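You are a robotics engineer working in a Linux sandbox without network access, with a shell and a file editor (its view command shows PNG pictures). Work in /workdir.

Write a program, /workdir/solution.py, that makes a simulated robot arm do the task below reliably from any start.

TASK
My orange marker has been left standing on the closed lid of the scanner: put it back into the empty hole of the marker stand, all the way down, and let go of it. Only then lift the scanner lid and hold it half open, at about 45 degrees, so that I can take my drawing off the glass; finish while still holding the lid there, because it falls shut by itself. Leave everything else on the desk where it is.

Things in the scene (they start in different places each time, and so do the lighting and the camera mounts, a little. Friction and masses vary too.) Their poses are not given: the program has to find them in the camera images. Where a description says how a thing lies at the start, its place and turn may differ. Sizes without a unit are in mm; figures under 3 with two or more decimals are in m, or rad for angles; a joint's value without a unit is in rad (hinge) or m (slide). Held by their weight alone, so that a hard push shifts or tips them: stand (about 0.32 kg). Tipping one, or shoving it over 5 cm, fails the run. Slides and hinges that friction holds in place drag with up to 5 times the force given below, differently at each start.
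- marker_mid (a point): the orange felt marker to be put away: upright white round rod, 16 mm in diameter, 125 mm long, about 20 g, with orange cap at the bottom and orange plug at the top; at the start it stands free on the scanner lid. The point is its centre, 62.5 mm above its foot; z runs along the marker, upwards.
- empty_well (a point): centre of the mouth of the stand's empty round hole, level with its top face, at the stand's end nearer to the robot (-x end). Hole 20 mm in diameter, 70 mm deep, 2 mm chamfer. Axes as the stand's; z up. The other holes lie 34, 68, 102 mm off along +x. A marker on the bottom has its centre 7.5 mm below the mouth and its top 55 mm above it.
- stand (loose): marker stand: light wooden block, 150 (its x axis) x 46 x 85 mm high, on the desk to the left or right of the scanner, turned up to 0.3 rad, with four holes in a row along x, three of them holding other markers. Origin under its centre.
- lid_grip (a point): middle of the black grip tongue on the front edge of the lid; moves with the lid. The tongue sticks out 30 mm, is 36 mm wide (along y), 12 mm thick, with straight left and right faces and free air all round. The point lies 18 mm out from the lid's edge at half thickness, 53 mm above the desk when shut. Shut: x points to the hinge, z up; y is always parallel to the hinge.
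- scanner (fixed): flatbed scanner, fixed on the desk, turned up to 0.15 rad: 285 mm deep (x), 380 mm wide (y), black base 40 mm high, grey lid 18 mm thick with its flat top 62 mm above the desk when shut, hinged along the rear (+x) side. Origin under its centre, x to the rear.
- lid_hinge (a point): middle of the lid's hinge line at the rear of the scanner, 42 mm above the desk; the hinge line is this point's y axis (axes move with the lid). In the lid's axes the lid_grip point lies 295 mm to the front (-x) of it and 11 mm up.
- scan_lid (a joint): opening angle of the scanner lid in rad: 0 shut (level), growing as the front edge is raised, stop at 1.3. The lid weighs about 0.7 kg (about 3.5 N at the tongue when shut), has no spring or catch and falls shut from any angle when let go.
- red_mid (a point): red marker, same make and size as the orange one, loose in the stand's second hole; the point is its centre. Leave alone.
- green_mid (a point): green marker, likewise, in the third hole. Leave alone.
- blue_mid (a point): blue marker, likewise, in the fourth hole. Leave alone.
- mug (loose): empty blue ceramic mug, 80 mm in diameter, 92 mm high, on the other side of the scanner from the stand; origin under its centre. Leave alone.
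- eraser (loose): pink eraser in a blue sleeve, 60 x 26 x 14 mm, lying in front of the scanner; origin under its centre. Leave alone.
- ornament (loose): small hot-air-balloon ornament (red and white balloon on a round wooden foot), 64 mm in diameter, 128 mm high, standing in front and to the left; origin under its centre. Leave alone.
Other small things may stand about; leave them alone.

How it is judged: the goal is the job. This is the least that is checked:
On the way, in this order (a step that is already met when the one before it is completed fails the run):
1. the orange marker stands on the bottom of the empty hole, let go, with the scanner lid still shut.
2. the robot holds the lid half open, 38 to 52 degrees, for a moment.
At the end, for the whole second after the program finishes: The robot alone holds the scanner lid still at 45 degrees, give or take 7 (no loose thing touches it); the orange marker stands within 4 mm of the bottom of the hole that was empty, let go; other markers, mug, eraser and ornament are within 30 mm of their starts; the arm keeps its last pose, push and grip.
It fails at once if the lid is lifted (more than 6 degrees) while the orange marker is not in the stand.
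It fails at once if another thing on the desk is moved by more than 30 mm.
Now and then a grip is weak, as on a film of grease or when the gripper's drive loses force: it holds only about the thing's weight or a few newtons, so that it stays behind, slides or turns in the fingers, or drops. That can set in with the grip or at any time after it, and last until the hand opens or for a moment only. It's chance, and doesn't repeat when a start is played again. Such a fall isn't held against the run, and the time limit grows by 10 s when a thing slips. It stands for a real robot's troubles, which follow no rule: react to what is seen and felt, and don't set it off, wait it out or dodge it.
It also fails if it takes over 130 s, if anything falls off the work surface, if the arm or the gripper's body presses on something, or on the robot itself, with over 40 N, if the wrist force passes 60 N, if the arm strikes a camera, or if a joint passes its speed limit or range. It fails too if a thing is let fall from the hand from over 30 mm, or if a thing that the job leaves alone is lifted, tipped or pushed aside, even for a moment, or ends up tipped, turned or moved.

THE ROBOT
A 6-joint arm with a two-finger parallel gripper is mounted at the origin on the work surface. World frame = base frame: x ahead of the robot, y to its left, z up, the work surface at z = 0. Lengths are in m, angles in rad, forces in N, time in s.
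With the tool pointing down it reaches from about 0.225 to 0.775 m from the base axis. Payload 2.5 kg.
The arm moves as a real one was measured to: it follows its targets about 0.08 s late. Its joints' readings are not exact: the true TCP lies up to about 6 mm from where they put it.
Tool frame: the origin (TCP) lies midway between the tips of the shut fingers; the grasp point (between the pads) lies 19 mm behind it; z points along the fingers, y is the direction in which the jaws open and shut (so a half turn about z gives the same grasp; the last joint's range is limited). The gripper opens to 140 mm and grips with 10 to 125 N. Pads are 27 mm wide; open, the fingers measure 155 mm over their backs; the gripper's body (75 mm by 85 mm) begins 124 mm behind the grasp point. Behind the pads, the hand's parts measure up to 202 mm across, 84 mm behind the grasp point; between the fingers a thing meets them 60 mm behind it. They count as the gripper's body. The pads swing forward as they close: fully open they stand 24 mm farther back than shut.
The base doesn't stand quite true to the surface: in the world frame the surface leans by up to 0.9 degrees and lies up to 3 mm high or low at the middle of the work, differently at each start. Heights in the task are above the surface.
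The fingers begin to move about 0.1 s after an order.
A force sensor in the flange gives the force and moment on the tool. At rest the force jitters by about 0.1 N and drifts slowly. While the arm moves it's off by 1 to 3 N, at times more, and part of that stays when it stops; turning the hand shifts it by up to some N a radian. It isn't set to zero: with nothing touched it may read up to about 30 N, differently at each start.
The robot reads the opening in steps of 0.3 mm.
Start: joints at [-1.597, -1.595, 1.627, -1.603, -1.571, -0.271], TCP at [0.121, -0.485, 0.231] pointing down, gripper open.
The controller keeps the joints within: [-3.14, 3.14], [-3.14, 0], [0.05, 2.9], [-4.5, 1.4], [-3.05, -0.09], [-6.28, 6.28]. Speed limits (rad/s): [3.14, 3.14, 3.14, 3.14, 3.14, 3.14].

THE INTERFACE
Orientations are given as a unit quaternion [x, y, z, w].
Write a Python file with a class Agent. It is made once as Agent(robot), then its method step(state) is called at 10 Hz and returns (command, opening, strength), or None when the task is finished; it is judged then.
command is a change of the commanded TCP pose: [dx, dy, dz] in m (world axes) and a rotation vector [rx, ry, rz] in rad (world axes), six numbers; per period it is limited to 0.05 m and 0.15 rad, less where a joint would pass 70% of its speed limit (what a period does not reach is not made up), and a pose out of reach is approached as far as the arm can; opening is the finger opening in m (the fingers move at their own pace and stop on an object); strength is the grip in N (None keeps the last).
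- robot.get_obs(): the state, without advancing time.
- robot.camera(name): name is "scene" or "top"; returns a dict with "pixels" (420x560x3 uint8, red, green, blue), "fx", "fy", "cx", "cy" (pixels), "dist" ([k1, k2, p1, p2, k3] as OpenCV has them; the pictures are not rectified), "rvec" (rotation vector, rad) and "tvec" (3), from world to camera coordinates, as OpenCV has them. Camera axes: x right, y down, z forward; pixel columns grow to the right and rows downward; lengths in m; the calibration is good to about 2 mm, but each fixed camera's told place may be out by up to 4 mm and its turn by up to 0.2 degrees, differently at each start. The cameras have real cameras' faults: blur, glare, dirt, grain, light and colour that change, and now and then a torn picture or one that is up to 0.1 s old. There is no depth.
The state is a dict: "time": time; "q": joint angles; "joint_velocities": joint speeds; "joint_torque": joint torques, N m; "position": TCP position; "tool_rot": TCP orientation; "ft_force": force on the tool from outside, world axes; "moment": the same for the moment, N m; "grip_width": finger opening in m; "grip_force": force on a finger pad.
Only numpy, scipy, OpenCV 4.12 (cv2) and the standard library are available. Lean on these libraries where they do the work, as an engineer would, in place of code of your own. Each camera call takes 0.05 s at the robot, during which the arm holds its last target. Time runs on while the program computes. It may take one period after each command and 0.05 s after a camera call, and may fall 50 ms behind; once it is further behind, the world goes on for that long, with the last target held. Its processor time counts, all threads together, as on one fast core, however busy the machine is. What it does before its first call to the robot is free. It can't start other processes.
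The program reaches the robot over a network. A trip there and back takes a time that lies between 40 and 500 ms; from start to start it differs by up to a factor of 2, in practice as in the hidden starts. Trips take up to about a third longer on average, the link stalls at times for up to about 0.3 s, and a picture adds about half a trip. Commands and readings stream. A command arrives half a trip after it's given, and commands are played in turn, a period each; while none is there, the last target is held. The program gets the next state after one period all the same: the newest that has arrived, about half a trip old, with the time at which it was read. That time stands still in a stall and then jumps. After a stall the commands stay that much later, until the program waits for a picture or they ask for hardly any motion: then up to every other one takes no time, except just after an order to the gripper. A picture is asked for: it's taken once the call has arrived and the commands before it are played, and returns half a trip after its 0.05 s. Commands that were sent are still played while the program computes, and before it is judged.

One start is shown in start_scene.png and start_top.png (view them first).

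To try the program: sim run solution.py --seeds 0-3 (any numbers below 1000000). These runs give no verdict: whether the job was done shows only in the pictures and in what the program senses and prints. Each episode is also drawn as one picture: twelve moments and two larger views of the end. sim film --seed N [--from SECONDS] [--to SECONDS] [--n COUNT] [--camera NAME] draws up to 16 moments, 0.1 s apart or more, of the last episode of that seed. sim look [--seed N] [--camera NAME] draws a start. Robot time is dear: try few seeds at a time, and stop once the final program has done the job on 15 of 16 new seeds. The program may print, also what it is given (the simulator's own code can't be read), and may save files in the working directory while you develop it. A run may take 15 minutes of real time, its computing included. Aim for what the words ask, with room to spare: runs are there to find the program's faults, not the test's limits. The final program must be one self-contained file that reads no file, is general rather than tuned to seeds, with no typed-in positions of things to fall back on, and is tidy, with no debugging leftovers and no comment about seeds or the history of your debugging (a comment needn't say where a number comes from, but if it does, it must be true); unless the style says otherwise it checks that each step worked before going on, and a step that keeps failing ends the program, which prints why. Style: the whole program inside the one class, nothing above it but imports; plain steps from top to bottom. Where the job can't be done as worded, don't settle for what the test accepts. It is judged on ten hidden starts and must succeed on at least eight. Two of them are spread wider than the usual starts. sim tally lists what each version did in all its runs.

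View /workdir/start_scene.png

View /workdir/start_top.png

```bash
cd /workdir; ls -la; sim --help; sim run --help; sim look --help; sim film --help; nproc; python3 -V; python3 -c "import scipy, matplotlib; print(scipy.__version__)"
```

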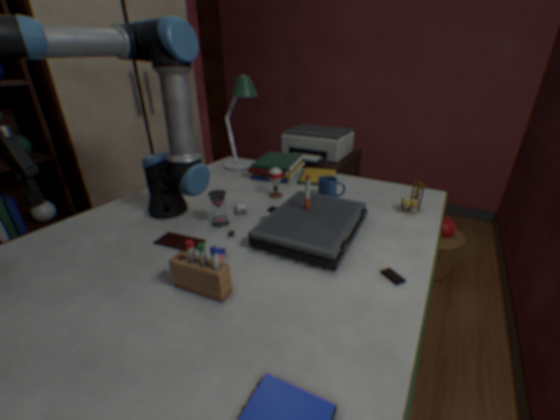

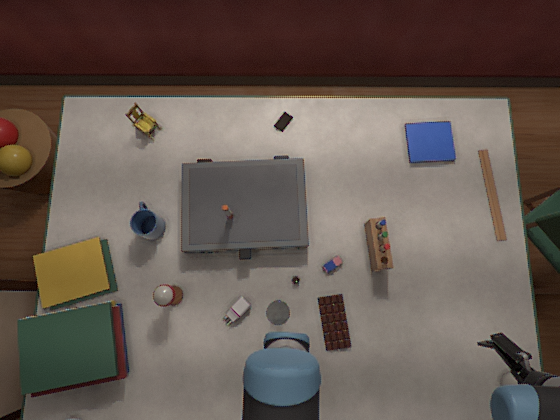

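```text
total 572
drwxr-xr-x  3 agent agent   4096 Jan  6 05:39 .
drwxr-xr-x 23 root  root    4096 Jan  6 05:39 ..
drwxr-xr-x  2 agent agent   4096 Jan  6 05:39 pics
-rw-r--r--  1 agent agent 248181 Jan  1  1970 start_scene.png
-rw-r--r--  1 agent agent 320819 Jan  1  1970 start_top.png
usage: sim [-h] {run,look,film,tally} ...

positional arguments:
  {run,look,film,tally}

options:
  -h, --help            show this help message and exit
usage: sim run [-h] [--seeds SEEDS] [--film] program

positional arguments:
  program

options:
  -h, --help     show this help message and exit
  --seeds SEEDS
  --film
usage: sim look [-h] [--seed SEED] [--camera CAMERA]

options:
  -h, --help       show this help message and exit
  --seed SEED
  --camera CAMERA
usage: sim film [-h] [--seed SEED] [--from START] [--to STOP] [--n N]
                [--camera CAMERA]

options:
  -h, --help       show this help message and exit
  --seed SEED
  --from START
  --to STOP
  --n N
  --camera CAMERA
4
Python 3.13.15
Traceback (most recent call last):
  File "<string>", line 1, in <module>
    import scipy, matplotlib; print(scipy.__version__)
    ^^^^^^^^^^^^^^^^^^^^^^^^
ModuleNotFoundError: No module named 'matplotlib'
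```

```bash
cd /workdir; mkdir -p data; cat > grab.py <<'E'
import numpy as np, cv2, pickle, os, glob
class Agent:
    def __init__(s, robot):
        s.r=robot
    def step(s, st):
        n=len(glob.glob('data/s*.pkl'))
        d={'st':st,'top':[s.r.camera('top') for _ in range(5)],'scene':[s.r.camera('scene') for _ in range(5)]}
        d['st2']=s.r.get_obs()
        pickle.dump(d,open(f'data/s{n}.pkl','wb'))
        print(n,st['time'],d['st2']['time'])
        if n==0: print(st)
        for c in ('top','scene'):
            k=d[c][0]; R=cv2.Rodrigues(np.array(k['rvec']))[0]
            print(c,{a:np.round(b,3) for a,b in k.items() if a!='pixels'}, 'pos',np.round(-R.T@np.array(k['tvec']),3))
        return None
E
time sim run grab.py --seeds 0-3; ls pics data; sim tally; time sim look --seed 5; ls pics
```

```text
seed 0: ran (5.23 s)
  peaks (forces smoothed over 0.04 s; joint_speed as a share of its limit): {'wrist_N': 0.04, 'joint_speed': 0.0}
  printed:
    0 0.0 3.8167
    {'time': 0.0, 'q': array([-1.59732 , -1.594512,  1.627236, -1.603488, -1.5708  , -0.271344]), 'joint_velocities': array([ 6.50374960e-04,  2.42892679e-05, -8.99648009e-04, -1.68954699e-05,
           -2.42538354e-04, -1.80996735e-04]), 'joint_torque': array([-8.06715149e-02, -2.21147996e+01, -2.36978432e+01, -2.68172523e+00,
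           -1.32113606e-02,  1.85603254e-02]), 'position': array([ 0.12117663, -0.48508509,  0.23118574]), 'tool_rot': array([ 7.88156714e-01, -6.15474608e-01, -1.10838083e-05, -1.19070449e-05]), 'ft_force': array([  8.97040722,  16.8856811 , -28.26084102]), 'moment': array([ 0.57985126, -0.03699022,  0.16246876]), 'grip_force': 0.0, 'grip_width': 0.140112}
    top {'fx': np.float64(400.534), 'fy': np.float64(400.534), 'cx': np.float64(279.5), 'cy': np.float64(209.5), 'dist': array([-0.,  0.,  0.,  0.,  0.]), 'rvec': array([ 2.078, -2.13 ,  0.219]), 'tvec': array([0.007, 0.542, 1.126])} pos [ 0.289 -0.012  1.216]
    scene {'fx': np.float64(292.5), 'fy': np.float64(292.5), 'cx': np.float64(281.25), 'cy': np.float64(214.75), 'dist': array([-0.03,  0.  ,  0.  ,  0.  ,  0.  ]), 'rvec': array([ 2.011,  0.494, -0.292]), 'tvec': array([-0.468, -0.03 ,  1.153])} pos [ 0.889 -0.701  0.516]
seed 1: ran (6.86 s)
  peaks (forces smoothed over 0.04 s; joint_speed as a share of its limit): {'wrist_N': 0.03, 'joint_speed': 0.0}
  printed:
    0 0.0 5.3917
    {'time': 0.0, 'q': array([-1.597296, -1.594488,  1.6272  , -1.603512, -1.5708  , -0.271284]), 'joint_velocities': array([-2.52997323e-04,  1.48100723e-04, -7.84824192e-04, -1.07686758e-05,
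            7.18899914e-04,  6.69888534e-04]), 'joint_torque': array([  0.35434072, -22.58163092, -23.64772023,  -2.65638741,
             0.06065587,   0.04315671]), 'position': array([ 0.12118767, -0.4851049 ,  0.23119428]), 'tool_rot': array([ 7.88145636e-01, -6.15488795e-01, -3.85296666e-07,  2.56861137e-06]), 'ft_force': array([  2.4163579 , -16.35103752,  -7.2942777 ]), 'moment': array([ 0.03913108, -0.01729258,  0.05925716]), 'grip_force': 0.0, 'grip_width': 0.140112}
    top {'fx': np.float64(400.534), 'fy': np.float64(400.534), 'cx': np.float64(279.5), 'cy': np.float64(209.5), 'dist': array([-0.,  0.,  0.,  0.,  0.]), 'rvec': array([ 2.066, -2.151,  0.22 ]), 'tvec': array([0.029, 0.541, 1.151])} pos [0.289 0.009 1.239]
    scene {'fx': np.float64(292.5), 'fy': np.float64(292.5), 'cx': np.float64(281.25), 'cy': np.float64(214.75), 'dist': array([-0.03,  0.  ,  0.  ,  0.  ,  0.  ]), 'rvec': array([ 1.97 ,  0.469, -0.303]), 'tvec': array([-0.472, -0.013,  1.152])} pos [ 0.897 -0.719  0.478]
seed 2: ran (6.25 s)
  peaks (forces smoothed over 0.04 s; joint_speed as a share of its limit): {'wrist_N': 0.02, 'joint_speed': 0.0}
  printed:
    0 0.0 4.8
    {'time': 0.0, 'q': array([-1.597272, -1.594488,  1.627212, -1.6035  , -1.570812, -0.271272]), 'joint_velocities': array([-3.66144051e-04, -3.41400086e-04,  6.41670235e-04, -5.70431104e-05,
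            7.80458196e-04, -5.93450518e-04]), 'joint_torque': array([-1.80326564e-01, -2.21247451e+01, -2.37044628e+01, -2.68699591e+00,
           -1.45574826e-02, -3.33457450e-02]), 'position': array([ 0.12119541, -0.48509348,  0.23118718]), 'tool_rot': array([ 7.88149329e-01, -6.15484066e-01, -1.23430980e-05, -3.51495638e-06]), 'ft_force': array([ -0.67387193,  -6.02240259, -24.32013311]), 'moment': array([ 0.09871698, -0.3737203 ,  0.09051883]), 'grip_force': 0.0, 'grip_width': 0.140112}
    top {'fx': np.float64(400.534), 'fy': np.float64(400.534), 'cx': np.float64(279.5), 'cy': np.float64(209.5), 'dist': array([-0.,  0.,  0.,  0.,  0.]), 'rvec': array([ 1.996, -2.212,  0.237]), 'tvec': array([0.05 , 0.541, 1.147])} pos [0.28  0.013 1.238]
    scene {'fx': np.float64(292.5), 'fy': np.float64(292.5), 'cx': np.float64(281.25), 'cy': np.float64(214.75), 'dist': array([-0.03,  0.  ,  0.  ,  0.  ,  0.  ]), 'rvec': array([ 2.011,  0.488, -0.318]), 'tvec': array([-0.468, -0.035,  1.158])} pos [ 0.908 -0.698  0.5  ]
seed 3: ran (5.18 s)
  peaks (forces smoothed over 0.04 s; joint_speed as a share of its limit): {'wrist_N': 0.02, 'joint_speed': 0.0}
  printed:
    0 0.0 3.7583
    {'time': 0.0, 'q': array([-1.597284, -1.594488,  1.6272  , -1.6035  , -1.570764, -0.271296]), 'joint_velocities': array([-6.96054265e-04,  6.60943143e-04, -1.97567411e-05,  2.89808519e-04,
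           -2.52007647e-04, -5.14023390e-04]), 'joint_torque': array([-4.04502005e-01, -2.24396438e+01, -2.36977636e+01, -2.62344697e+00,
           -1.64105215e-02, -6.62140964e-03]), 'position': array([ 0.12120597, -0.48509965,  0.23119308]), 'tool_rot': array([ 7.88153021e-01, -6.15479337e-01,  1.05235568e-05, -1.29554640e-05]), 'ft_force': array([8.04718386, 0.15110698, 1.10985097]), 'moment': array([-0.01091005, -0.10311049,  0.06824545]), 'grip_force': 0.0, 'grip_width': 0.140112}
    top {'fx': np.float64(400.534), 'fy': np.float64(400.534), 'cx': np.float64(279.5), 'cy': np.float64(209.5), 'dist': array([-0.,  0.,  0.,  0.,  0.]), 'rvec': array([ 2.132, -2.085,  0.201]), 'tvec': array([0.011, 0.521, 1.153])} pos [0.278 0.003 1.234]
    scene {'fx': np.float64(292.5), 'fy': np.float64(292.5), 'cx': np.float64(281.25), 'cy': np.float64(214.75), 'dist': array([-0.03,  0.  ,  0.  ,  0.  ,  0.  ]), 'rvec': array([ 2.012,  0.507, -0.29 ]), 'tvec': array([-0.467, -0.052,  1.163])} pos [ 0.9   -0.71   0.508]
4 run
data:
s0.pkl

pics:
version 1, grab.py: 4 runs, on seeds 0-3; peak wrist force 0 N, highest fall 0 mm, largest shift of a thing to be left alone 0 mm
The program as it stands hasn't run.
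picture: /workdir/pics/look_1.png
look_1.png

real	0m11.182s
user	0m0.017s
sys	0m0.013s

real	0m2.171s
user	0m0.030s
sys	0m0.006s
```

```bash
cd /workdir; rm data/*; cat > grab.py <<'E'
import numpy as np, cv2, pickle, os
class Agent:
    def __init__(s, robot):
        s.r=robot
    def step(s, st):
        d={'st':st,'top':[s.r.camera('top') for _ in range(3)],'scene':[s.r.camera('scene') for _ in range(3)]}
        n='%05d'%(abs(d['top'][0]['tvec'][2]*1e7)%1e5)
        os.makedirs('data',exist_ok=True)
        pickle.dump(d,open(f'data/s{n}.pkl','wb'))
        print(n,s.r.get_obs()['time'])
        return None
E
time sim run grab.py --seeds 0-11 | grep -v peaks | tee grab.log; ls pics data
```

View /workdir/pics/look_1.png

```text
seed 0: ran (3.67 s)
  printed:
    63448 2.25
seed 1: ran (4.64 s)
  printed:
    11283 3.175
seed 2: ran (4.27 s)
  printed:
    69267 2.825
seed 3: ran (3.63 s)
  printed:
    28446 2.225
seed 4: ran (3.95 s)
  printed:
    58615 2.525
seed 5: ran (4.38 s)
  printed:
    03427 2.9333
seed 6: ran (3.61 s)
  printed:
    08408 2.2
seed 7: ran (4.26 s)
  printed:
    52479 2.8083
seed 8: ran (3.43 s)
  printed:
    84393 2.0333
seed 9: ran (4.74 s)
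  printed:
    12618 3.2667
seed 10: ran (3.44 s)
  printed:
    94970 2.0417
seed 11: ran (4.74 s)
  printed:
    19965 3.2667
12 run
data:
s03427.pkl
s08408.pkl
s11283.pkl
s12618.pkl
s19965.pkl
s28446.pkl
s52479.pkl
s58615.pkl
s63448.pkl
s69267.pkl
s84393.pkl
s94970.pkl

pics:
look_1.png

real	0m21.543s
user	0m0.029s
sys	0m0.010s
```

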